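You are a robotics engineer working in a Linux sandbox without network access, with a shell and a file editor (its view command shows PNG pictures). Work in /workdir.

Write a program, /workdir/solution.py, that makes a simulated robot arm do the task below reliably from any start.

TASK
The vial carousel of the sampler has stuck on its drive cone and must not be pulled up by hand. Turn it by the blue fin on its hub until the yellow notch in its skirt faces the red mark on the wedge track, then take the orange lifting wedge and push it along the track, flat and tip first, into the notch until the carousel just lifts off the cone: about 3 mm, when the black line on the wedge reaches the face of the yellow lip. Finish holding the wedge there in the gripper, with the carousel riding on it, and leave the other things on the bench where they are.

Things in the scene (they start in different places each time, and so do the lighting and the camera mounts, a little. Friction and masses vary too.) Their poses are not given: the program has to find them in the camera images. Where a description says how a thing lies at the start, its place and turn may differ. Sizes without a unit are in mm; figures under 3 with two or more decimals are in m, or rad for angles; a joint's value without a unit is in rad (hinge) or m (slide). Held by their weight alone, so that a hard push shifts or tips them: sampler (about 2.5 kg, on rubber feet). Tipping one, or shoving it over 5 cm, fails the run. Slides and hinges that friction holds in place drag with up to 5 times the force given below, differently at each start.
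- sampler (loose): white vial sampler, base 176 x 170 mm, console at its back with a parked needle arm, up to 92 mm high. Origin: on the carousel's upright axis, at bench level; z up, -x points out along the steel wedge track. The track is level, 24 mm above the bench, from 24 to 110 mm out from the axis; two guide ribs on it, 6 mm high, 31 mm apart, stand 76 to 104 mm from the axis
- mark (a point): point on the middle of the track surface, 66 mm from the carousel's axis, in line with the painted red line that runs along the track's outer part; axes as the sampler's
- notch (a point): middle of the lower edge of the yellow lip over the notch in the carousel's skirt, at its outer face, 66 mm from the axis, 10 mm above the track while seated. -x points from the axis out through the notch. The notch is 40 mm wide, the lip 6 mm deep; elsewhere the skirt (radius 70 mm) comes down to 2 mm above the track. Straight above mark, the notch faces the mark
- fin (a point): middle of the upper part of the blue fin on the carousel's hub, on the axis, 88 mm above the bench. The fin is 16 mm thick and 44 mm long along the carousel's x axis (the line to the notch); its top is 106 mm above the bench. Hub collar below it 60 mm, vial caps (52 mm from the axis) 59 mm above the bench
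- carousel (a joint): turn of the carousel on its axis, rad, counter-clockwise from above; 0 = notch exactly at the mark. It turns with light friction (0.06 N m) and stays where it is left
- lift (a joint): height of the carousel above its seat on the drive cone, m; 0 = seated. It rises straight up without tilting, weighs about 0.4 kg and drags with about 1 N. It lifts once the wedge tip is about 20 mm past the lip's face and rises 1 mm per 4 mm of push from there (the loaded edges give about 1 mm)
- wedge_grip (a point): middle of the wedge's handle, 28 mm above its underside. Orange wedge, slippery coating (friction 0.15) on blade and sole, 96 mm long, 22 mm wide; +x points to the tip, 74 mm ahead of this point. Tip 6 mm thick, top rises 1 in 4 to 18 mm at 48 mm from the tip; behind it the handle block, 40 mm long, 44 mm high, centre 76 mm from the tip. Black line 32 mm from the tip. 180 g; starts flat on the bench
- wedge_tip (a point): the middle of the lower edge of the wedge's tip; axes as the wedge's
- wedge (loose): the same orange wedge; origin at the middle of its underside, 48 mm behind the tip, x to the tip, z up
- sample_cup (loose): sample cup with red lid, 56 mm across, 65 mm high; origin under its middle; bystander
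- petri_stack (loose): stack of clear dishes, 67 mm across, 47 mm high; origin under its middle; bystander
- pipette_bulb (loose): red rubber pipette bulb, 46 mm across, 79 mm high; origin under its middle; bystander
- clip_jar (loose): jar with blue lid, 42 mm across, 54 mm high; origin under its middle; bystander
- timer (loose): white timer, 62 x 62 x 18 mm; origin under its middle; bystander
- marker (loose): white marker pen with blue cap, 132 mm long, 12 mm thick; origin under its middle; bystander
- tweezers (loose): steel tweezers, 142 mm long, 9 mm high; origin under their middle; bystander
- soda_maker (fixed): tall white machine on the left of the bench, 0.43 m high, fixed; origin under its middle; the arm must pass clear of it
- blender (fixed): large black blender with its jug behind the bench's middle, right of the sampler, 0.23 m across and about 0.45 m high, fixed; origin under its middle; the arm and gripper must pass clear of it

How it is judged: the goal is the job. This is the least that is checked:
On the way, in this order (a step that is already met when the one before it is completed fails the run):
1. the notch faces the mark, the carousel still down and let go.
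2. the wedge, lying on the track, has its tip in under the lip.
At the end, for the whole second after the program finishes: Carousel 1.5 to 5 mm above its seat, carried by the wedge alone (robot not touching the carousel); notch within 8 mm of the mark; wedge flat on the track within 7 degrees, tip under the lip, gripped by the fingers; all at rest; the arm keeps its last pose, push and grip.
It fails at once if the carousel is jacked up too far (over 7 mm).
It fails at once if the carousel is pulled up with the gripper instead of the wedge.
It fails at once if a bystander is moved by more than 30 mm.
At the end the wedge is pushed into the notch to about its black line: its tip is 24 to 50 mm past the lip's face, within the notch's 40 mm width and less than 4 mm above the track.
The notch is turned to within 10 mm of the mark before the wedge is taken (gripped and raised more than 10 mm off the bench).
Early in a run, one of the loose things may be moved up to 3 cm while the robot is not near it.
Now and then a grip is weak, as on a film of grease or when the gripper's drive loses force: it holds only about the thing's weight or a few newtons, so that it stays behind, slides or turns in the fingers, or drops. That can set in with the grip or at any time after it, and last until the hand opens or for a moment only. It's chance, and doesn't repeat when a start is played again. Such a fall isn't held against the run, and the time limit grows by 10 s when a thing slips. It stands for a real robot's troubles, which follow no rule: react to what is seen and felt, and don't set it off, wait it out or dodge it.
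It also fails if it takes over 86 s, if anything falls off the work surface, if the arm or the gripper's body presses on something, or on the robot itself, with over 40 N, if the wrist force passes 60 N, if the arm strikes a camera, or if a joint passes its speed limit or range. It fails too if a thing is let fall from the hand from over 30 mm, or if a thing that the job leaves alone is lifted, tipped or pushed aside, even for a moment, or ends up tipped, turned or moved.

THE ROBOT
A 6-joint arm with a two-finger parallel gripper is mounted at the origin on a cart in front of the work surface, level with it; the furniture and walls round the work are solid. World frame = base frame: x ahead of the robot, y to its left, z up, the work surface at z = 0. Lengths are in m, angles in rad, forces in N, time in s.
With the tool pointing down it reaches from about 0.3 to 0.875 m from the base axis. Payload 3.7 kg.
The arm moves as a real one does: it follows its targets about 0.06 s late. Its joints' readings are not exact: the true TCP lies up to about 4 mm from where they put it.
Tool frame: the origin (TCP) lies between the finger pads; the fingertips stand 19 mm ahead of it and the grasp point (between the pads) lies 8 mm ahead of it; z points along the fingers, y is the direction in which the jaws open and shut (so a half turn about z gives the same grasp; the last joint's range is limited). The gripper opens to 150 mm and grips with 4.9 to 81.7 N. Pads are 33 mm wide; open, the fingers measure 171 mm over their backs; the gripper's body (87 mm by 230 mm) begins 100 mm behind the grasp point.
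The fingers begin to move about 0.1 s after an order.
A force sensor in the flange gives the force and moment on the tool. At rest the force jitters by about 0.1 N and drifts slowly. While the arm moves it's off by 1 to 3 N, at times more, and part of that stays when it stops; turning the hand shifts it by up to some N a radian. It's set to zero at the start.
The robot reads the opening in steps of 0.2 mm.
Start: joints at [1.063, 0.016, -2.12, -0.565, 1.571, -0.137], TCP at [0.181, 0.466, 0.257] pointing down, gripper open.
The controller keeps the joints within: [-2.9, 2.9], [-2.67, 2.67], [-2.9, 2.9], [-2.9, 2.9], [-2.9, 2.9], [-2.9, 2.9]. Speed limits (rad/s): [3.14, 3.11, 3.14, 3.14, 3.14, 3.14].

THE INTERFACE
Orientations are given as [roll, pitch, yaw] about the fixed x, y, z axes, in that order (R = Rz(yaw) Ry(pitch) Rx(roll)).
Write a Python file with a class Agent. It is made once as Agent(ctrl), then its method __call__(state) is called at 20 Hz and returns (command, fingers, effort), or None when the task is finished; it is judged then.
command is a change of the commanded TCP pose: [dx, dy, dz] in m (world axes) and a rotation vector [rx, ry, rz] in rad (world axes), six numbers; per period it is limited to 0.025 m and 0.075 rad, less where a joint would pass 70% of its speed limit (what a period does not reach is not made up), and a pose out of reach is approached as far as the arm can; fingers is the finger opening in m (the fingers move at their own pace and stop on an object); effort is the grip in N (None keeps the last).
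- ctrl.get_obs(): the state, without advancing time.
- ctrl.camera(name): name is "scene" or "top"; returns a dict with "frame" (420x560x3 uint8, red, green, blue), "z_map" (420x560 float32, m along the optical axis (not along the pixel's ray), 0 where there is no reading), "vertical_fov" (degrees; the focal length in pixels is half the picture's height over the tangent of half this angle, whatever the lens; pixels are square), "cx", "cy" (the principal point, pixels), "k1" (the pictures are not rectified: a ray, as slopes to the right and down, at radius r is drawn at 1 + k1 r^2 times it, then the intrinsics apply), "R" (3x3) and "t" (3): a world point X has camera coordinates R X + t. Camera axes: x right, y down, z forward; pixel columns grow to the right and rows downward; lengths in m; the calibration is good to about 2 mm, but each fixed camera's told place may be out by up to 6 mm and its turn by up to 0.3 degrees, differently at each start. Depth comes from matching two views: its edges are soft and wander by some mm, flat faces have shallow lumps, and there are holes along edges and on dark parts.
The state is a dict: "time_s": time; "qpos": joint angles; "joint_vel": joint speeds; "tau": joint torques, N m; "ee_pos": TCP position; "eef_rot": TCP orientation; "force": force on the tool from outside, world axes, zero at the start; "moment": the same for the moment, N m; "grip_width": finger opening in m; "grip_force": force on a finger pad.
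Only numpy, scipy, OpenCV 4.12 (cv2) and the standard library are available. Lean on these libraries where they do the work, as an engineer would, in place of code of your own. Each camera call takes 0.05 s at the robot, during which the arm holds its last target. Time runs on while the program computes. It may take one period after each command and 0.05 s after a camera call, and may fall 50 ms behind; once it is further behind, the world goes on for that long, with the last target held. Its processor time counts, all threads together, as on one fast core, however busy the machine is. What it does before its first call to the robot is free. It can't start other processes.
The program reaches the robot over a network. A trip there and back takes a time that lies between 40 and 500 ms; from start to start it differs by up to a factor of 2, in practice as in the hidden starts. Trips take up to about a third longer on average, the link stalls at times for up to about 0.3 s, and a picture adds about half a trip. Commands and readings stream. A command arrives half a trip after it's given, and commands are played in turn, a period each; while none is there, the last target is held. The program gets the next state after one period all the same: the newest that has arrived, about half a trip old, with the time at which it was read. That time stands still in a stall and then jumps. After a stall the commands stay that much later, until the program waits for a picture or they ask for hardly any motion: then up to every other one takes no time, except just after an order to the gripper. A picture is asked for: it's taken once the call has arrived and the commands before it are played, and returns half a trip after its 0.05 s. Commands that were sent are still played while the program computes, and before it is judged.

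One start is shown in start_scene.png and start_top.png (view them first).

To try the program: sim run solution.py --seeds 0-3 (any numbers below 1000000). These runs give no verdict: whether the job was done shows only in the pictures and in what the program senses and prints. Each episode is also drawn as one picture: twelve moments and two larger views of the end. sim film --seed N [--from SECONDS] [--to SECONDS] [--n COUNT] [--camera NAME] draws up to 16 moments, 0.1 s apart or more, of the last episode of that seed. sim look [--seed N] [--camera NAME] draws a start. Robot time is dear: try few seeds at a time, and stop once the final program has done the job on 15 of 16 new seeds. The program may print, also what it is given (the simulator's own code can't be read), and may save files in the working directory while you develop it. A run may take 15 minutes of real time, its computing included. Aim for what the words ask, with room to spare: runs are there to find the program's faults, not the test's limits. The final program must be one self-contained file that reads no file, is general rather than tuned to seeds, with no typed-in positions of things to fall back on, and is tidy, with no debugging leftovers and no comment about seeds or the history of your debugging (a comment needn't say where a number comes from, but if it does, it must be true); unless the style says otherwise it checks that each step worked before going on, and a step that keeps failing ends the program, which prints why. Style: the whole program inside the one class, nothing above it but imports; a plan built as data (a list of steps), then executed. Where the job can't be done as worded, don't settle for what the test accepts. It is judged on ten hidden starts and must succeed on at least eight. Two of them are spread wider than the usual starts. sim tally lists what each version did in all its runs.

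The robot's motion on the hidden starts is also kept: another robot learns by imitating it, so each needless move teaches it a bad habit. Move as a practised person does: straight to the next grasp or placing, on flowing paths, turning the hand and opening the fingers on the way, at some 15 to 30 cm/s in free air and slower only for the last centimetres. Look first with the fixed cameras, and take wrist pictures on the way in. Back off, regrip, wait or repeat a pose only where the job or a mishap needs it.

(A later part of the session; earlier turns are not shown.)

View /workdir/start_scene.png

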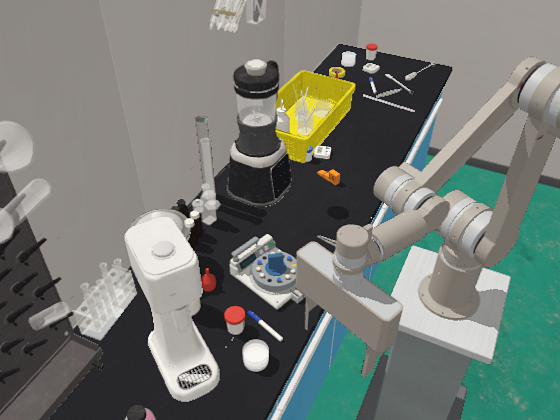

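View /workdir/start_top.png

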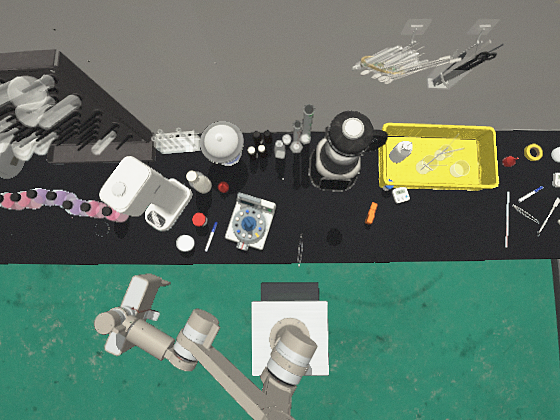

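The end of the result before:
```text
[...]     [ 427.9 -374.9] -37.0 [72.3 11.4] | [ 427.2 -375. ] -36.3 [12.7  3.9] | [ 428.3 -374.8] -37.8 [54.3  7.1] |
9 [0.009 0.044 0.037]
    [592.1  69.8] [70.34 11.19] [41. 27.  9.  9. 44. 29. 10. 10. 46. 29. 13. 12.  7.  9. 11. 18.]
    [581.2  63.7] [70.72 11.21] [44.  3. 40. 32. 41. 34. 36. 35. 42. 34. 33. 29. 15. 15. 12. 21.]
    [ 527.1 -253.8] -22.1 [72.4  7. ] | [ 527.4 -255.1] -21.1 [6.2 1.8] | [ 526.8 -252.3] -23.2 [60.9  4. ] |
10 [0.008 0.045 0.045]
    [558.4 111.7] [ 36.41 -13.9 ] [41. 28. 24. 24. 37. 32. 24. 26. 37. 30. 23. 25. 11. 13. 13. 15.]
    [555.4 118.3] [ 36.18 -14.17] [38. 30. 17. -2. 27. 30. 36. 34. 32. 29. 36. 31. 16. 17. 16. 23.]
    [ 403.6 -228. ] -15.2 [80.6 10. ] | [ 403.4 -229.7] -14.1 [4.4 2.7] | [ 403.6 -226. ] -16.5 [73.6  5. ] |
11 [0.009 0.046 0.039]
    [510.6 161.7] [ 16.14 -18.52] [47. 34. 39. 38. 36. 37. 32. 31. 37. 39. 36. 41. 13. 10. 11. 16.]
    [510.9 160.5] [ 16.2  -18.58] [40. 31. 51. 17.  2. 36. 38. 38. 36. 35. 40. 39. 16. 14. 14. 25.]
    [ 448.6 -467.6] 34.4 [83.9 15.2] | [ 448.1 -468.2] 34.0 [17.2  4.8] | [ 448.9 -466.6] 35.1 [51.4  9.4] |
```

```bash
cd /workdir/dev; cat > probe_tail.py <<'E'

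import pickle, os
Base=Agent
class Agent(Base):
    def __call__(s,st):
        if not hasattr(s,'log'): s.log=[]; s.pics=[]; s.tag=''
        out=Base.__call__(s,st)
        s.log.append((s.tag,dict(st),s.pose.copy(),s.width))
        if out is None: pickle.dump((s.log,s.pics),open('/workdir/data/probe.pkl','wb'))
        return out
    def picture(s,n):
        v=Base.picture(s,n); s.pics.append((s.tag,n,v)); return v
    def order(s,pose):
        d=pose-s.pose; s.pose=np.array(pose,float)
        return np.r_[d[:3],0,0,d[3]],s.width,s.effort
    def move(s,p,T):
        p0=s.pose.copy(); n=int(T*20)
        for k in range(1,n+1):
            t=k/n; yield s.order(p0+(np.array(p)-p0)*(3*t*t-2*t**3))
    def wait(s,T):
        for _ in range(int(T*20)): yield s.order(s.pose)
    def execute(s):
        s.pose=np.r_[s.state['ee_pos'],s.state['eef_rot'][2]]-[0,0,.008,0]; s.width=.05; s.effort=8
        V=[s.picture(n) for n in('top','scene')]; S=[s.find_sampler(v) for v in V]
        ax=np.mean([q.axis for q in S],0)
        for v,q in zip(V,S): v.mount.eye[:2]+=ax-q.axis
        w=s.find_wedge(V); h=S[0].heading; tr=S[0].track; print(S,w)
        s.tag='hover'; yield from s.move([*ax,.15,h],2.2)
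        v=s.picture('scene'); q=s.find_sampler(v); print(q); s.picture('top'); ax=q.axis; h=q.heading; tr=q.track
        s.tag='down'; yield from s.move([*ax,.09,h],.8); yield from s.wait(.4)
        f0=s.state['force'].copy()
        s.tag='close'; s.width=0; yield from s.wait(1.5)
        y=np.array([-np.sin(h),np.cos(h)]); e=(s.state['grip_width']-.016)/2*np.sign((s.state['force']-f0)[:2]@y)
        s.tag='centre'; ax=ax+e*y; yield from s.move([*ax,.09,h],.5); yield from s.wait(.6)
        s.tag='turn'; yield from s.move([*ax,.09,tr],2.5); yield from s.wait(.6); s.picture('scene')
        s.tag='open'; s.width=.05; yield from s.wait(.6)
        s.tag='up'; yield from s.move([*ax,.15,tr],.7)
        s.tag='towedge'; yield from s.move([*w.grip,.15,w.yaw],2.2); yield from s.move([*w.grip,.09,w.yaw],.6)
        V=[s.picture(n) for n in('top','scene')]; S=[s.find_sampler(v) for v in V]; print(S, ax)
        s.tag='wdown'; yield from s.move([*w.grip,.028,w.yaw],.8); s.width=0; yield from s.wait(1); s.effort=50; yield from s.wait(.6)
        s.tag='lift'; yield from s.move([*w.grip,.068,w.yaw],.7); yield from s.wait(.5)
        x=np.array([np.cos(tr),np.sin(tr)])
        s.tag='carry'; yield from s.move([*(ax-.18*x),.068,tr],2.4); yield from s.move([*(ax-.152*x),.064,tr],.5); yield from s.wait(.5)
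        [s.picture(n) for n in('top','scene')]; yield from s.wait(.3)
        s.tag='land'; f0=s.state['force'].copy()
        while s.state['force'][2]-f0[2]<2 and s.pose[2]>.044: yield s.order(s.pose-[0,0,.0002,0])
        yield from s.wait(.5); s.tag='unload'
        while s.state['force'][2]-f0[2]>2.5: yield s.order(s.pose+[0,0,.00004,0])
        yield from s.wait(.4); s.tag='push'
        for k in range(88):
            if np.linalg.norm(s.state['force']-f0)>18: break
            yield s.order(s.pose+[*x*.0005,0,0])
        s.tag='end'; yield from s.wait(.8); [s.picture(n) for n in('top','scene')]
E
cat core.py probe_tail.py > probe.py; cd ..; sim run dev/probe.py --seeds 0
cat > dev/pl.py <<'E'
import pickle,numpy as np,sys
log,pics=pickle.load(open('/workdir/data/probe.pkl','rb'))
for k,(tag,st,p,w) in enumerate(log):
    if k%(2 if tag in('close','centre','open') else 4): continue
    a=st['eef_rot'][2]; R=np.array([[np.cos(a),np.sin(a),0],[-np.sin(a),np.cos(a),0],[0,0,1]])
    f=lambda v,n=1:' '.join(f'{x:.{n}f}' for x in v)
    print(tag,f"{st['time_s']:.2f} c",f(p[:3]*1e3),'p',f(st['ee_pos']*1e3-[0,0,8]),f'{np.degrees(a):.1f} F',f(R@st['force']),'M',f(R@st['moment'],2),f"w {st['grip_width']*1e3:.1f} g {st['grip_force']:.1f}")
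E
python3 dev/pl.py
```

```text
seed 0: ran (33.42 s)
  peaks (forces smoothed over 0.04 s; joint_speed as a share of its limit): {'wrist_N': 38.76, 'joint_speed': 0.28}
  printed:
    [namespace(axis=array([0.54452728, 0.064369  ]), heading=np.float64(0.7695022338156537), track=np.float64(-0.3367579062358058), s=array([49., 33., 31., 30., 35., 33., 28., 27., 40., 33., 29., 31.,  7.,
            6., 11., 19.])), namespace(axis=array([0.53205628, 0.05979911]), heading=np.float64(0.7696179342016962), track=np.float64(-0.33844351049392835), s=array([39., 32.,  1.,  6., 32., 32., 35., 33., 32., 31., 34., 33., 13.,
           13.,  2., 24.]))] namespace(grip=array([ 0.46858923, -0.37722024]), yaw=np.float64(0.023055137910415083), cost=[np.float64(78.3), np.float64(5.7)])
    namespace(axis=array([0.53800928, 0.06235118]), heading=np.float64(0.7646753839549354), track=np.float64(-0.3364984028893135), s=array([22., 20., -1.,  6., 31., 31., 35., 33., 32., 32., 22., 21., 13.,
           13., 13., 16.]))
    [namespace(axis=array([0.54788499, 0.07500561]), heading=np.float64(-0.3058690035395385), track=np.float64(-0.33700787687292255), s=array([46., 33., 31., 29., 37., 36., 29., 28., 39., 33., 27., 28.,  9.,
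           11.,  5., 24.])), namespace(axis=array([0.54786335, 0.07502634]), heading=np.float64(-0.30159540649360195), track=np.float64(-0.3387523231446914), s=array([41., 33., 36., 43.,  6.,  4., 30., 35., 32., 32., 37., 36., 14.,
           13., 11., 24.]))] [0.53802936 0.06233025]
seed 0 drawn, picture: /workdir/pics/film_13_0.png
1 run
hover 0.00 c 181.5 465.0 248.6 p 180.9 465.6 248.8 68.8 F 0.0 0.0 0.0 M -0.00 -0.00 0.00 w 149.9 g 0.0
hover 0.75 c 193.7 451.1 245.2 p 180.9 465.6 248.8 68.8 F 0.1 -0.1 0.4 M 0.00 0.00 0.01 w 149.9 g 0.0
hover 0.95 c 219.6 421.8 238.1 p 186.9 459.1 247.1 68.4 F -0.3 1.2 -0.3 M 0.09 -0.04 0.01 w 135.0 g 0.0
hover 1.15 c 256.1 380.7 228.0 p 208.5 434.7 241.5 66.9 F 0.8 0.2 -0.0 M 0.05 -0.02 0.00 w 100.3 g 0.0
hover 1.34 c 299.7 331.4 215.9 p 239.8 399.2 233.0 64.7 F 0.7 0.9 -1.5 M 0.03 -0.02 0.01 w 66.2 g 0.0
hover 1.55 c 347.4 277.6 202.8 p 282.6 350.7 221.3 61.7 F 1.3 0.3 0.2 M -0.01 -0.02 -0.01 w 50.3 g 0.0
hover 1.75 c 395.9 222.8 189.3 p 329.2 298.1 209.5 58.5 F 1.5 -0.2 -0.6 M 0.00 -0.03 0.01 w 49.9 g 0.0
hover 1.95 c 442.0 170.8 176.6 p 377.7 243.1 196.1 55.1 F 2.0 -3.0 -0.7 M -0.06 -0.04 -0.02 w 49.9 g 0.0
hover 2.14 c 482.5 125.1 165.4 p 422.3 191.4 182.6 51.9 F 1.3 -0.6 0.2 M -0.09 -0.03 -0.02 w 49.9 g 0.0
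hover 2.35 c 514.0 89.5 156.7 p 467.1 140.7 170.1 48.8 F 1.2 -2.9 -0.6 M -0.15 -0.04 -0.00 w 49.9 g 0.0
hover 2.55 c 533.5 67.5 151.3 p 502.5 100.8 160.3 46.4 F 1.2 -3.2 -0.2 M -0.17 -0.05 -0.03 w 49.9 g 0.0
down 2.75 c 538.3 62.1 149.3 p 527.4 73.4 153.6 44.7 F 2.1 -3.3 -0.9 M -0.18 -0.05 -0.01 w 49.9 g 0.0
down 3.58 c 538.2 62.1 136.1 p 538.4 62.5 150.6 44.1 F 1.5 -3.3 -0.1 M -0.11 -0.04 -0.01 w 49.9 g 0.0
down 3.78 c 538.1 62.2 114.4 p 540.0 62.6 145.8 44.1 F 1.2 -3.9 1.4 M -0.13 -0.05 -0.02 w 49.9 g 0.0
down 3.98 c 538.0 62.3 95.5 p 538.6 62.7 123.9 44.0 F 1.3 -2.9 1.0 M -0.11 -0.03 -0.01 w 49.9 g 0.0
down 4.18 c 538.0 62.4 90.0 p 538.0 62.7 101.8 43.9 F 1.0 -4.2 -0.2 M -0.11 -0.06 -0.02 w 49.9 g 0.0
down 4.38 c 538.0 62.4 90.0 p 537.6 62.8 89.8 43.8 F 1.0 -3.1 -0.8 M -0.14 -0.04 -0.02 w 49.9 g 0.0
close 4.58 c 538.0 62.4 90.0 p 538.0 62.8 90.2 43.8 F 1.5 -3.5 -0.0 M -0.12 -0.06 -0.03 w 49.9 g 0.0
close 4.68 c 538.0 62.4 90.0 p 538.1 62.8 90.5 43.8 F 0.8 -3.3 0.3 M -0.12 -0.05 -0.02 w 49.9 g 0.0
close 4.78 c 538.0 62.4 90.0 p 538.1 62.8 90.6 43.8 F 1.2 -3.2 -0.3 M -0.13 -0.04 -0.02 w 49.9 g 0.0
close 4.88 c 538.0 62.4 90.0 p 538.1 62.8 90.6 43.8 F 1.2 -3.2 -0.1 M -0.12 -0.04 -0.03 w 48.8 g 0.0
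close 4.97 c 538.0 62.4 90.0 p 538.1 62.8 90.6 43.8 F 1.2 -3.4 -0.3 M -0.12 -0.05 -0.02 w 36.5 g 0.0
close 5.08 c 538.0 62.4 90.0 p 538.2 62.7 90.7 43.8 F 0.9 -6.5 -0.3 M -1.00 0.02 -0.02 w 17.8 g 2.0
close 5.17 c 538.0 62.4 90.0 p 538.5 62.2 90.9 43.8 F 2.5 -8.7 -7.5 M -1.47 -0.42 0.00 w 16.1 g 7.9
close 5.28 c 538.0 62.4 90.0 p 538.5 62.2 90.9 43.8 F 2.8 -8.8 -7.6 M -1.45 -0.43 -0.02 w 16.1 g 7.9
close 5.38 c 538.0 62.4 90.0 p 538.5 62.2 90.9 43.8 F 2.9 -8.8 -7.4 M -1.46 -0.43 -0.00 w 16.1 g 7.9
close 5.48 c 538.0 62.4 90.0 p 538.5 62.2 90.9 43.8 F 2.7 -8.7 -7.5 M -1.46 -0.42 -0.01 w 16.1 g 7.9
close 5.58 c 538.0 62.4 90.0 p 538.5 62.2 90.9 43.8 F 2.6 -8.7 -7.5 M -1.47 -0.43 0.01 w 16.1 g 7.9
close 5.68 c 538.0 62.4 90.0 p 538.5 62.2 90.9 43.8 F 2.7 -8.8 -7.3 M -1.46 -0.43 0.01 w 16.1 g 7.9
close 5.78 c 538.0 62.4 90.0 p 538.5 62.2 90.9 43.8 F 2.6 -8.8 -7.5 M -1.46 -0.43 0.00 w 16.1 g 7.9
close 5.88 c 538.0 62.4 90.0 p 538.5 62.2 90.9 43.8 F 2.5 -8.8 -7.4 M -1.46 -0.43 -0.01 w 16.1 g 7.9
close 5.98 c 538.0 62.4 90.0 p 538.5 62.2 90.9 43.8 F 2.4 -8.5 -7.5 M -1.46 -0.41 -0.01 w 16.1 g 7.9
centre 6.08 c 538.0 62.4 90.0 p 538.5 62.2 90.9 43.8 F 2.7 -8.7 -7.6 M -1.46 -0.42 -0.01 w 16.1 g 7.9
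centre 6.18 c 538.0 62.3 90.0 p 538.5 62.2 90.9 43.8 F 2.6 -8.7 -7.5 M -1.45 -0.43 -0.00 w 16.1 g 7.9
centre 6.28 c 538.0 62.3 90.0 p 538.5 62.2 90.9 43.8 F 2.4 -8.4 -7.7 M -1.45 -0.42 -0.00 w 16.1 g 7.9
centre 6.38 c 538.0 62.3 90.0 p 538.5 62.2 90.9 43.8 F 2.7 -8.6 -7.6 M -1.48 -0.43 -0.00 w 16.1 g 7.9
centre 6.48 c 538.0 62.3 90.0 p 538.5 62.2 90.9 43.8 F 2.7 -8.6 -7.5 M -1.48 -0.43 -0.00 w 16.1 g 7.9
centre 6.58 c 538.0 62.3 90.0 p 538.5 62.2 90.9 43.8 F 2.8 -8.8 -7.3 M -1.45 -0.41 -0.00 w 16.1 g 7.9
centre 6.68 c 538.0 62.3 90.0 p 538.5 62.2 90.9 43.8 F 2.7 -8.9 -7.6 M -1.46 -0.42 -0.01 w 16.1 g 7.9
centre 6.78 c 538.0 62.3 90.0 p 538.5 62.2 90.9 43.8 F 2.7 -8.5 -7.4 M -1.47 -0.41 0.01 w 16.1 g 7.9
centre 6.88 c 538.0 62.3 90.0 p 538.5 62.2 90.9 43.8 F 2.6 -8.6 -7.6 M -1.48 -0.43 -0.01 w 16.1 g 7.9
centre 6.98 c 538.0 62.3 90.0 p 538.5 62.2 90.9 43.8 F 2.6 -8.6 -7.4 M -1.46 -0.44 0.00 w 16.1 g 7.9
centre 7.08 c 538.0 62.3 90.0 p 538.5 62.2 90.9 43.8 F 2.8 -8.9 -7.7 M -1.45 -0.43 -0.01 w 16.1 g 7.9
turn 7.18 c 538.0 62.3 90.0 p 538.5 62.2 90.9 43.8 F 2.6 -8.4 -7.5 M -1.45 -0.42 0.01 w 16.1 g 7.9
turn 7.38 c 538.0 62.3 90.0 p 538.5 62.2 90.9 43.8 F 2.6 -9.0 -7.5 M -1.46 -0.42 -0.01 w 16.1 g 7.9
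turn 7.58 c 538.0 62.3 90.0 p 538.5 62.3 90.9 42.9 F 4.9 -9.4 -7.7 M -1.55 -0.87 0.27 w 16.3 g 8.0
turn 7.78 c 538.0 62.3 90.0 p 538.5 62.3 90.9 40.0 F 5.5 -8.7 -7.5 M -1.41 -0.91 0.25 w 16.3 g 8.0
turn 7.98 c 538.0 62.3 90.0 p 538.5 62.3 90.9 35.4 F 4.5 -8.7 -6.1 M -1.20 -0.88 0.25 w 16.3 g 8.0
turn 8.18 c 538.0 62.3 90.0 p 538.5 62.4 90.9 29.4 F 5.8 -8.1 -5.0 M -0.96 -0.89 0.24 w 16.3 g 8.0
turn 8.38 c 538.0 62.3 90.0 p 538.5 62.5 90.9 22.6 F 5.9 -7.7 -3.7 M -0.67 -0.86 0.26 w 16.3 g 8.0
turn 8.58 c 538.0 62.3 90.0 p 538.5 62.7 90.9 15.2 F 7.2 -7.1 -4.0 M -0.39 -0.83 0.24 w 16.3 g 8.1
turn 8.78 c 538.0 62.3 90.0 p 538.5 62.8 90.9 7.6 F 9.2 -6.8 -2.9 M -0.14 -0.84 0.23 w 16.3 g 8.1
turn 8.98 c 538.0 62.3 90.0 p 538.5 63.0 90.9 0.3 F 8.7 -6.9 -1.9 M 0.02 -0.86 0.21 w 16.3 g 8.1
turn 9.18 c 538.0 62.3 90.0 p 538.5 63.1 90.9 -6.3 F 9.9 -6.2 -1.8 M 0.17 -0.81 0.20 w 16.5 g 8.1
turn 9.38 c 538.0 62.3 90.0 p 538.5 63.3 90.9 -12.0 F 11.0 -5.2 -2.3 M 0.34 -0.84 0.19 w 16.5 g 8.1
turn 9.58 c 538.0 62.3 90.0 p 538.5 63.4 90.9 -16.3 F 11.5 -5.0 -2.0 M 0.45 -0.86 0.19 w 16.5 g 8.1
turn 9.78 c 538.0 62.3 90.0 p 538.5 63.4 90.9 -18.7 F 11.7 -4.8 -2.0 M 0.56 -0.81 0.16 w 16.5 g 8.1
turn 9.98 c 538.0 62.3 90.0 p 538.5 63.3 90.9 -19.2 F 11.6 -4.1 -1.4 M 0.69 -0.74 0.16 w 16.5 g 8.1
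turn 10.18 c 538.0 62.3 90.0 p 538.5 63.3 91.0 -19.2 F 11.6 -3.7 -1.2 M 0.81 -0.71 0.17 w 16.5 g 8.1
open 10.28 c 538.0 62.3 90.0 p 538.5 63.2 90.9 -19.2 F 11.6 -3.2 -1.2 M 0.87 -0.70 0.16 w 16.5 g 8.1
open 10.70 c 538.0 62.3 90.0 p 538.5 63.2 90.9 -19.2 F 11.7 -2.7 1.0 M 1.05 -0.74 0.16 w 16.5 g 8.1
open 10.80 c 538.0 62.3 90.0 p 538.5 63.1 90.9 -19.2 F 11.5 -2.7 1.0 M 1.05 -0.74 0.15 w 16.5 g 8.1
open 10.90 c 538.0 62.3 90.0 p 538.4 62.9 90.9 -19.3 F 10.5 -5.7 1.8 M 0.20 -0.32 -0.09 w 17.8 g 1.0
open 11.00 c 538.0 62.3 90.0 p 538.1 61.6 90.6 -19.4 F 10.7 -7.1 -0.5 M -0.27 -0.37 -0.11 w 31.5 g 0.0
open 11.10 c 538.0 62.3 90.0 p 538.1 61.5 90.6 -19.4 F 10.5 -7.5 -0.3 M -0.27 -0.36 -0.13 w 46.4 g 0.0
up 11.30 c 538.0 62.3 97.1 p 538.1 61.4 90.6 -19.4 F 10.4 -7.2 -0.3 M -0.27 -0.37 -0.10 w 49.9 g 0.0
up 11.50 c 538.0 62.3 120.0 p 537.0 61.6 91.2 -19.4 F 10.2 -7.3 -2.1 M -0.27 -0.37 -0.12 w 49.9 g 0.0
up 11.69 c 538.0 62.3 142.9 p 537.2 61.9 109.0 -19.4 F 10.3 -8.4 0.3 M -0.27 -0.38 -0.11 w 49.9 g 0.0
towedge 11.89 c 537.9 61.7 150.0 p 538.0 61.9 135.4 -19.4 F 11.3 -8.2 -0.9 M -0.26 -0.37 -0.11 w 49.9 g 0.0
towedge 12.10 c 535.5 46.6 150.0 p 538.8 62.0 152.0 -19.4 F 10.3 -7.4 0.1 M -0.27 -0.36 -0.12 w 49.9 g 0.0
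towedge 12.30 c 530.5 14.7 150.0 p 536.7 55.3 150.2 -18.8 F 9.5 -6.0 -0.8 M -0.19 -0.34 -0.10 w 49.9 g 0.0
towedge 12.50 c 523.4 -30.1 150.0 p 532.3 28.9 149.6 -17.6 F 9.5 -5.4 -0.3 M -0.19 -0.34 -0.11 w 49.9 g 0.0
towedge 12.70 c 514.9 -83.8 150.0 p 525.9 -11.5 149.6 -15.8 F 9.7 -7.9 -0.1 M -0.22 -0.35 -0.11 w 49.9 g 0.0
towedge 12.90 c 505.7 -142.5 150.0 p 517.8 -62.4 149.7 -13.4 F 8.9 -6.8 -0.9 M -0.24 -0.33 -0.10 w 49.9 g 0.0
towedge 13.10 c 496.3 -202.1 150.0 p 508.3 -119.5 150.3 -10.7 F 9.0 -5.6 -0.9 M -0.24 -0.31 -0.11 w 49.9 g 0.0
towedge 13.30 c 487.3 -258.8 150.0 p 499.1 -179.4 150.8 -8.0 F 9.7 -6.9 -1.1 M -0.26 -0.30 -0.10 w 49.9 g 0.0
towedge 13.50 c 479.4 -308.5 150.0 p 489.9 -237.8 150.8 -5.3 F 7.5 -6.4 -0.4 M -0.26 -0.31 -0.09 w 49.9 g 0.0
towedge 13.70 c 473.3 -347.4 150.0 p 481.5 -290.7 150.8 -2.8 F 7.6 -7.4 -0.5 M -0.29 -0.28 -0.09 w 49.9 g 0.0
towedge 13.90 c 469.5 -371.4 150.0 p 474.6 -334.3 150.7 -0.8 F 6.2 -8.0 0.2 M -0.28 -0.24 -0.08 w 49.9 g 0.0
towedge 14.10 c 468.6 -377.2 148.8 p 469.8 -364.4 150.7 0.6 F 6.6 -6.8 1.2 M -0.29 -0.24 -0.09 w 49.9 g 0.0
towedge 14.30 c 468.6 -377.2 127.4 p 468.4 -376.9 150.7 1.2 F 6.9 -7.0 0.0 M -0.30 -0.22 -0.08 w 49.9 g 0.0
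towedge 14.49 c 468.6 -377.2 99.4 p 469.4 -377.9 141.7 1.3 F 7.2 -6.8 1.5 M -0.26 -0.27 -0.08 w 49.9 g 0.0
wdown 14.70 c 468.6 -377.2 89.3 p 468.3 -376.8 109.7 1.3 F 7.1 -7.2 -0.4 M -0.26 -0.25 -0.08 w 49.9 g 0.0
wdown 15.54 c 468.6 -377.2 75.6 p 468.8 -376.8 90.8 1.3 F 6.6 -7.4 -0.0 M -0.28 -0.22 -0.08 w 49.9 g 0.0
wdown 15.74 c 468.6 -377.2 53.2 p 470.2 -378.2 86.1 1.3 F 8.0 -7.2 1.5 M -0.27 -0.25 -0.09 w 49.9 g 0.0
wdown 15.93 c 468.6 -377.2 33.7 p 468.9 -376.8 63.7 1.3 F 7.3 -6.9 -0.2 M -0.25 -0.25 -0.09 w 49.9 g 0.0
wdown 16.13 c 468.6 -377.2 28.0 p 468.6 -376.5 40.6 1.3 F 7.1 -7.2 -0.4 M -0.26 -0.25 -0.09 w 49.9 g 0.0
wdown 16.33 c 468.6 -377.2 28.0 p 468.4 -376.3 27.9 1.3 F 6.6 -7.2 0.0 M -0.26 -0.22 -0.09 w 49.9 g 0.0
wdown 16.54 c 468.6 -377.2 28.0 p 468.7 -376.6 28.2 1.3 F 6.8 -7.2 0.1 M -0.27 -0.25 -0.09 w 34.9 g 0.0
wdown 16.74 c 468.6 -377.2 28.0 p 468.8 -376.7 28.5 1.3 F 6.8 -7.1 -1.5 M -0.25 -0.22 -0.08 w 21.9 g 8.0
wdown 16.94 c 468.6 -377.2 28.0 p 468.8 -376.7 28.5 1.3 F 6.5 -7.0 -1.5 M -0.27 -0.23 -0.10 w 21.9 g 8.0
wdown 17.14 c 468.6 -377.2 28.0 p 468.9 -376.7 28.7 1.3 F 7.0 -6.7 -1.2 M -0.25 -0.23 -0.08 w 21.9 g 8.0
wdown 17.34 c 468.6 -377.2 28.0 p 468.9 -376.7 28.7 1.3 F 7.0 -6.9 -1.3 M -0.25 -0.22 -0.08 w 21.7 g 50.0
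wdown 17.53 c 468.6 -377.2 28.0 p 468.9 -376.7 28.8 1.3 F 6.9 -7.1 -1.7 M -0.27 -0.23 -0.08 w 21.7 g 50.0
lift 17.73 c 468.6 -377.2 28.6 p 468.8 -376.7 28.7 1.3 F 6.9 -7.0 -1.6 M -0.26 -0.22 -0.07 w 21.7 g 50.0
lift 17.94 c 468.6 -377.2 39.7 p 468.8 -376.7 28.7 1.3 F 6.8 -7.2 -1.5 M -0.27 -0.23 -0.08 w 21.7 g 50.0
lift 18.14 c 468.6 -377.2 56.3 p 468.2 -376.1 33.9 1.3 F 6.2 -7.3 -2.3 M -0.26 -0.23 -0.09 w 21.7 g 50.0
lift 18.33 c 468.6 -377.2 67.4 p 468.9 -376.8 50.7 1.3 F 7.4 -7.7 -1.2 M -0.28 -0.22 -0.09 w 21.7 g 50.0
lift 18.53 c 468.6 -377.2 68.0 p 469.2 -377.1 66.1 1.3 F 6.8 -7.2 -0.7 M -0.26 -0.23 -0.08 w 21.7 g 50.0
lift 18.74 c 468.6 -377.2 68.0 p 469.2 -377.0 69.8 1.3 F 6.6 -7.1 -2.0 M -0.26 -0.21 -0.08 w 21.7 g 50.0
carry 18.94 c 468.5 -376.6 68.0 p 469.0 -376.9 69.1 1.3 F 7.3 -7.6 -1.8 M -0.27 -0.22 -0.09 w 21.7 g 50.0
carry 19.14 c 465.5 -362.1 68.0 p 469.0 -376.8 68.9 1.3 F 7.0 -7.5 -2.0 M -0.28 -0.23 -0.09 w 21.7 g 50.0
carry 19.33 c 459.3 -331.2 68.0 p 467.1 -370.1 67.5 1.0 F 6.4 -8.8 -2.6 M -0.35 -0.23 -0.08 w 21.7 g 50.0
carry 19.54 c 450.5 -287.2 68.0 p 461.9 -343.8 68.1 -0.1 F 7.4 -8.4 -1.1 M -0.32 -0.25 -0.08 w 21.7 g 50.0
carry 19.74 c 439.7 -233.8 68.0 p 453.9 -304.3 68.2 -1.7 F 6.6 -8.3 -1.5 M -0.32 -0.25 -0.09 w 21.7 g 50.0
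carry 19.94 c 427.7 -174.3 68.0 p 443.7 -254.0 68.3 -3.8 F 7.3 -8.7 -1.8 M -0.31 -0.25 -0.09 w 21.7 g 50.0
carry 20.14 c 415.2 -112.1 68.0 p 432.0 -196.4 68.4 -6.1 F 8.9 -9.5 -1.8 M -0.29 -0.28 -0.10 w 21.7 g 50.0
carry 20.33 c 402.9 -50.9 68.0 p 420.0 -137.4 68.4 -8.6 F 9.1 -8.2 -1.9 M -0.30 -0.30 -0.11 w 21.7 g 50.0
carry 20.54 c 391.4 6.0 68.0 p 406.9 -72.9 68.4 -11.2 F 9.0 -7.4 -0.9 M -0.27 -0.30 -0.10 w 21.7 g 50.0
carry 20.74 c 381.5 55.2 68.0 p 394.9 -13.9 68.4 -13.6 F 8.0 -8.4 -3.3 M -0.26 -0.33 -0.11 w 21.7 g 50.0
carry 20.94 c 373.9 93.0 68.0 p 384.3 38.6 68.4 -15.8 F 9.3 -9.0 -1.6 M -0.24 -0.33 -0.10 w 21.7 g 50.0
carry 21.14 c 369.3 116.2 68.0 p 375.7 81.1 68.4 -17.5 F 9.9 -6.2 -1.1 M -0.21 -0.33 -0.10 w 21.7 g 50.0
carry 21.34 c 368.9 121.5 67.9 p 369.7 110.3 68.8 -18.6 F 10.5 -7.4 -1.0 M -0.20 -0.32 -0.12 w 21.7 g 50.0
carry 21.53 c 381.3 117.1 66.0 p 367.8 122.3 69.0 -19.1 F 9.5 -6.9 -1.5 M -0.22 -0.31 -0.11 w 21.7 g 50.0
carry 21.74 c 393.8 112.8 64.1 p 375.4 119.9 68.1 -19.2 F 9.5 -6.8 -1.3 M -0.25 -0.29 -0.10 w 21.7 g 50.0
carry 21.94 c 394.6 112.5 64.0 p 391.3 114.2 65.5 -19.3 F 10.4 -6.5 -0.8 M -0.25 -0.39 -0.12 w 21.7 g 50.0
carry 22.13 c 394.6 112.5 64.0 p 395.5 112.6 64.6 -19.3 F 9.6 -7.2 -1.3 M -0.25 -0.33 -0.10 w 21.7 g 50.0
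carry 22.34 c 394.6 112.5 64.0 p 394.9 112.6 64.4 -19.3 F 10.1 -7.0 -1.5 M -0.29 -0.35 -0.11 w 21.7 g 50.0
carry 23.18 c 394.6 112.5 64.0 p 394.8 113.0 64.7 -19.3 F 9.9 -7.3 -1.4 M -0.26 -0.34 -0.10 w 21.7 g 50.0
land 23.38 c 394.6 112.5 63.4 p 394.8 113.0 64.7 -19.3 F 10.2 -7.2 -1.6 M -0.27 -0.32 -0.10 w 21.7 g 50.0
land 23.58 c 394.6 112.5 62.6 p 394.7 113.0 64.6 -19.3 F 10.4 -7.0 -1.7 M -0.26 -0.34 -0.10 w 21.7 g 50.0
land 23.78 c 394.6 112.5 61.8 p 394.8 113.0 63.9 -19.3 F 10.5 -7.2 -1.1 M -0.26 -0.35 -0.10 w 21.7 g 50.0
land 23.98 c 394.6 112.5 61.0 p 394.7 113.0 62.8 -19.3 F 10.1 -7.4 -1.4 M -0.26 -0.34 -0.12 w 21.7 g 50.0
land 24.18 c 394.6 112.5 60.2 p 394.8 112.9 62.0 -19.3 F 10.3 -7.4 -1.4 M -0.27 -0.33 -0.10 w 21.7 g 50.0
land 24.38 c 394.6 112.5 59.4 p 394.8 113.0 61.2 -19.3 F 10.5 -7.7 -1.3 M -0.27 -0.35 -0.13 w 21.7 g 50.0
land 24.58 c 394.6 112.5 58.6 p 394.8 113.0 60.4 -19.3 F 10.4 -7.2 -0.9 M -0.26 -0.34 -0.11 w 21.7 g 50.0
land 24.78 c 394.6 112.5 57.8 p 394.8 113.0 59.6 -19.3 F 9.5 -7.3 -1.0 M -0.25 -0.33 -0.09 w 21.7 g 50.0
land 24.98 c 394.6 112.5 57.0 p 394.8 113.0 58.8 -19.3 F 10.0 -7.4 -0.9 M -0.24 -0.34 -0.12 w 21.7 g 50.0
land 25.18 c 394.6 112.5 56.2 p 394.8 113.0 58.0 -19.3 F 10.1 -7.4 -1.3 M -0.27 -0.34 -0.13 w 21.7 g 50.0
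land 25.38 c 394.6 112.5 56.0 p 395.3 113.0 57.6 -19.3 F 9.2 -7.5 3.1 M -0.32 -0.41 -0.12 w 21.7 g 50.0
land 25.58 c 394.6 112.5 56.0 p 395.5 113.0 57.3 -19.3 F 8.7 -7.5 7.0 M -0.36 -0.43 -0.14 w 21.7 g 50.0
unload 25.78 c 394.6 112.5 56.0 p 395.6 113.0 57.3 -19.3 F 8.7 -7.4 7.3 M -0.34 -0.44 -0.13 w 21.7 g 50.0
unload 25.98 c 394.6 112.5 56.2 p 395.6 113.0 57.3 -19.3 F 8.6 -7.5 7.4 M -0.36 -0.45 -0.15 w 21.7 g 50.0
unload 26.18 c 394.6 112.5 56.4 p 395.6 113.0 57.3 -19.3 F 8.6 -7.6 7.3 M -0.36 -0.46 -0.13 w 21.7 g 50.0
unload 26.38 c 394.6 112.5 56.5 p 395.6 113.0 57.3 -19.3 F 8.3 -7.9 7.1 M -0.37 -0.45 -0.14 w 21.7 g 50.0
unload 26.58 c 394.6 112.5 56.7 p 395.6 113.0 57.4 -19.3 F 9.3 -7.5 6.2 M -0.29 -0.65 -0.13 w 21.7 g 50.0
unload 26.78 c 394.6 112.5 56.8 p 395.3 113.0 57.4 -19.3 F 11.6 -7.4 5.5 M -0.17 -1.03 -0.10 w 21.7 g 50.0
unload 26.92 c 394.6 112.5 57.0 p 395.1 113.0 57.5 -19.3 F 11.2 -7.2 4.9 M -0.19 -0.98 -0.10 w 21.7 g 50.0
unload 27.18 c 394.6 112.5 57.2 p 394.8 112.9 57.6 -19.3 F 11.4 -7.1 4.2 M -0.18 -0.94 -0.10 w 21.7 g 50.0
unload 27.38 c 394.6 112.5 57.3 p 394.6 112.9 57.6 -19.3 F 11.1 -7.1 3.5 M -0.20 -0.88 -0.10 w 21.7 g 50.0
unload 27.58 c 394.6 112.5 57.5 p 394.4 112.9 57.7 -19.3 F 11.3 -7.0 2.9 M -0.19 -0.78 -0.10 w 21.7 g 50.0
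unload 27.78 c 394.6 112.5 57.6 p 394.4 112.9 57.8 -19.3 F 10.8 -7.1 1.5 M -0.26 -0.66 -0.10 w 21.7 g 50.0
unload 27.98 c 394.6 112.5 57.6 p 394.3 113.0 58.0 -19.3 F 10.2 -7.3 -0.0 M -0.27 -0.51 -0.11 w 21.7 g 50.0
unload 28.18 c 394.6 112.5 57.6 p 394.3 113.0 58.0 -19.3 F 10.3 -7.4 -0.8 M -0.30 -0.37 -0.11 w 21.7 g 50.0
push 28.38 c 396.4 111.9 57.6 p 394.4 113.0 58.1 -19.3 F 10.3 -7.4 -1.3 M -0.27 -0.34 -0.11 w 21.7 g 50.0
push 28.58 c 398.3 111.2 57.6 p 395.6 113.1 58.3 -19.2 F 10.5 -7.2 -1.9 M -0.27 -0.34 -0.12 w 21.7 g 50.0
push 28.78 c 400.2 110.5 57.6 p 397.7 112.4 58.6 -19.2 F 9.8 -7.1 -1.2 M -0.24 -0.34 -0.11 w 21.7 g 50.0
push 28.98 c 402.1 109.9 57.6 p 399.8 111.4 58.7 -19.3 F 10.1 -7.2 -1.5 M -0.26 -0.33 -0.11 w 21.7 g 50.0
push 29.18 c 404.0 109.2 57.6 p 401.7 110.7 58.8 -19.3 F 10.1 -7.7 -1.4 M -0.28 -0.32 -0.10 w 21.7 g 50.0
push 29.38 c 405.9 108.6 57.6 p 403.5 110.0 58.5 -19.3 F 9.9 -7.6 -1.6 M -0.28 -0.33 -0.10 w 21.7 g 50.0
push 29.57 c 407.8 107.9 57.6 p 405.2 109.4 58.4 -19.3 F 9.3 -7.4 -1.7 M -0.26 -0.32 -0.11 w 21.7 g 50.0
push 29.78 c 409.7 107.2 57.6 p 407.2 108.7 58.4 -19.3 F 9.4 -6.8 -1.4 M -0.24 -0.32 -0.11 w 21.7 g 50.0
push 29.98 c 411.5 106.6 57.6 p 409.1 108.0 58.4 -19.3 F 10.1 -6.7 -1.3 M -0.26 -0.32 -0.11 w 21.7 g 50.0
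push 30.15 c 413.4 105.9 57.6 p 410.6 107.4 58.4 -19.3 F 9.4 -7.5 -0.9 M -0.27 -0.25 -0.11 w 21.7 g 50.0
push 30.38 c 415.3 105.3 57.6 p 411.3 107.1 58.0 -19.3 F 1.8 -7.9 5.4 M -0.50 1.47 -0.20 w 21.7 g 50.0
end 30.58 c 416.7 104.8 57.6 p 411.6 107.1 57.8 -19.3 F -5.4 -9.7 12.2 M -0.85 2.98 -0.32 w 21.7 g 50.0
end 30.78 c 416.7 104.8 57.6 p 412.0 107.1 57.5 -19.2 F -18.2 -11.3 26.1 M -1.47 5.62 -0.46 w 21.7 g 50.0
end 30.98 c 416.7 104.8 57.6 p 414.0 106.6 57.7 -19.2 F -12.6 -11.2 19.3 M -1.20 4.40 -0.40 w 21.7 g 50.0
end 31.18 c 416.7 104.8 57.6 p 414.3 106.5 57.7 -19.2 F -12.4 -10.9 19.2 M -1.15 4.39 -0.40 w 21.7 g 50.0
end 31.38 c 416.7 104.8 57.6 p 414.3 106.5 57.7 -19.2 F -12.3 -10.6 19.3 M -1.15 4.39 -0.39 w 21.7 g 50.0
```

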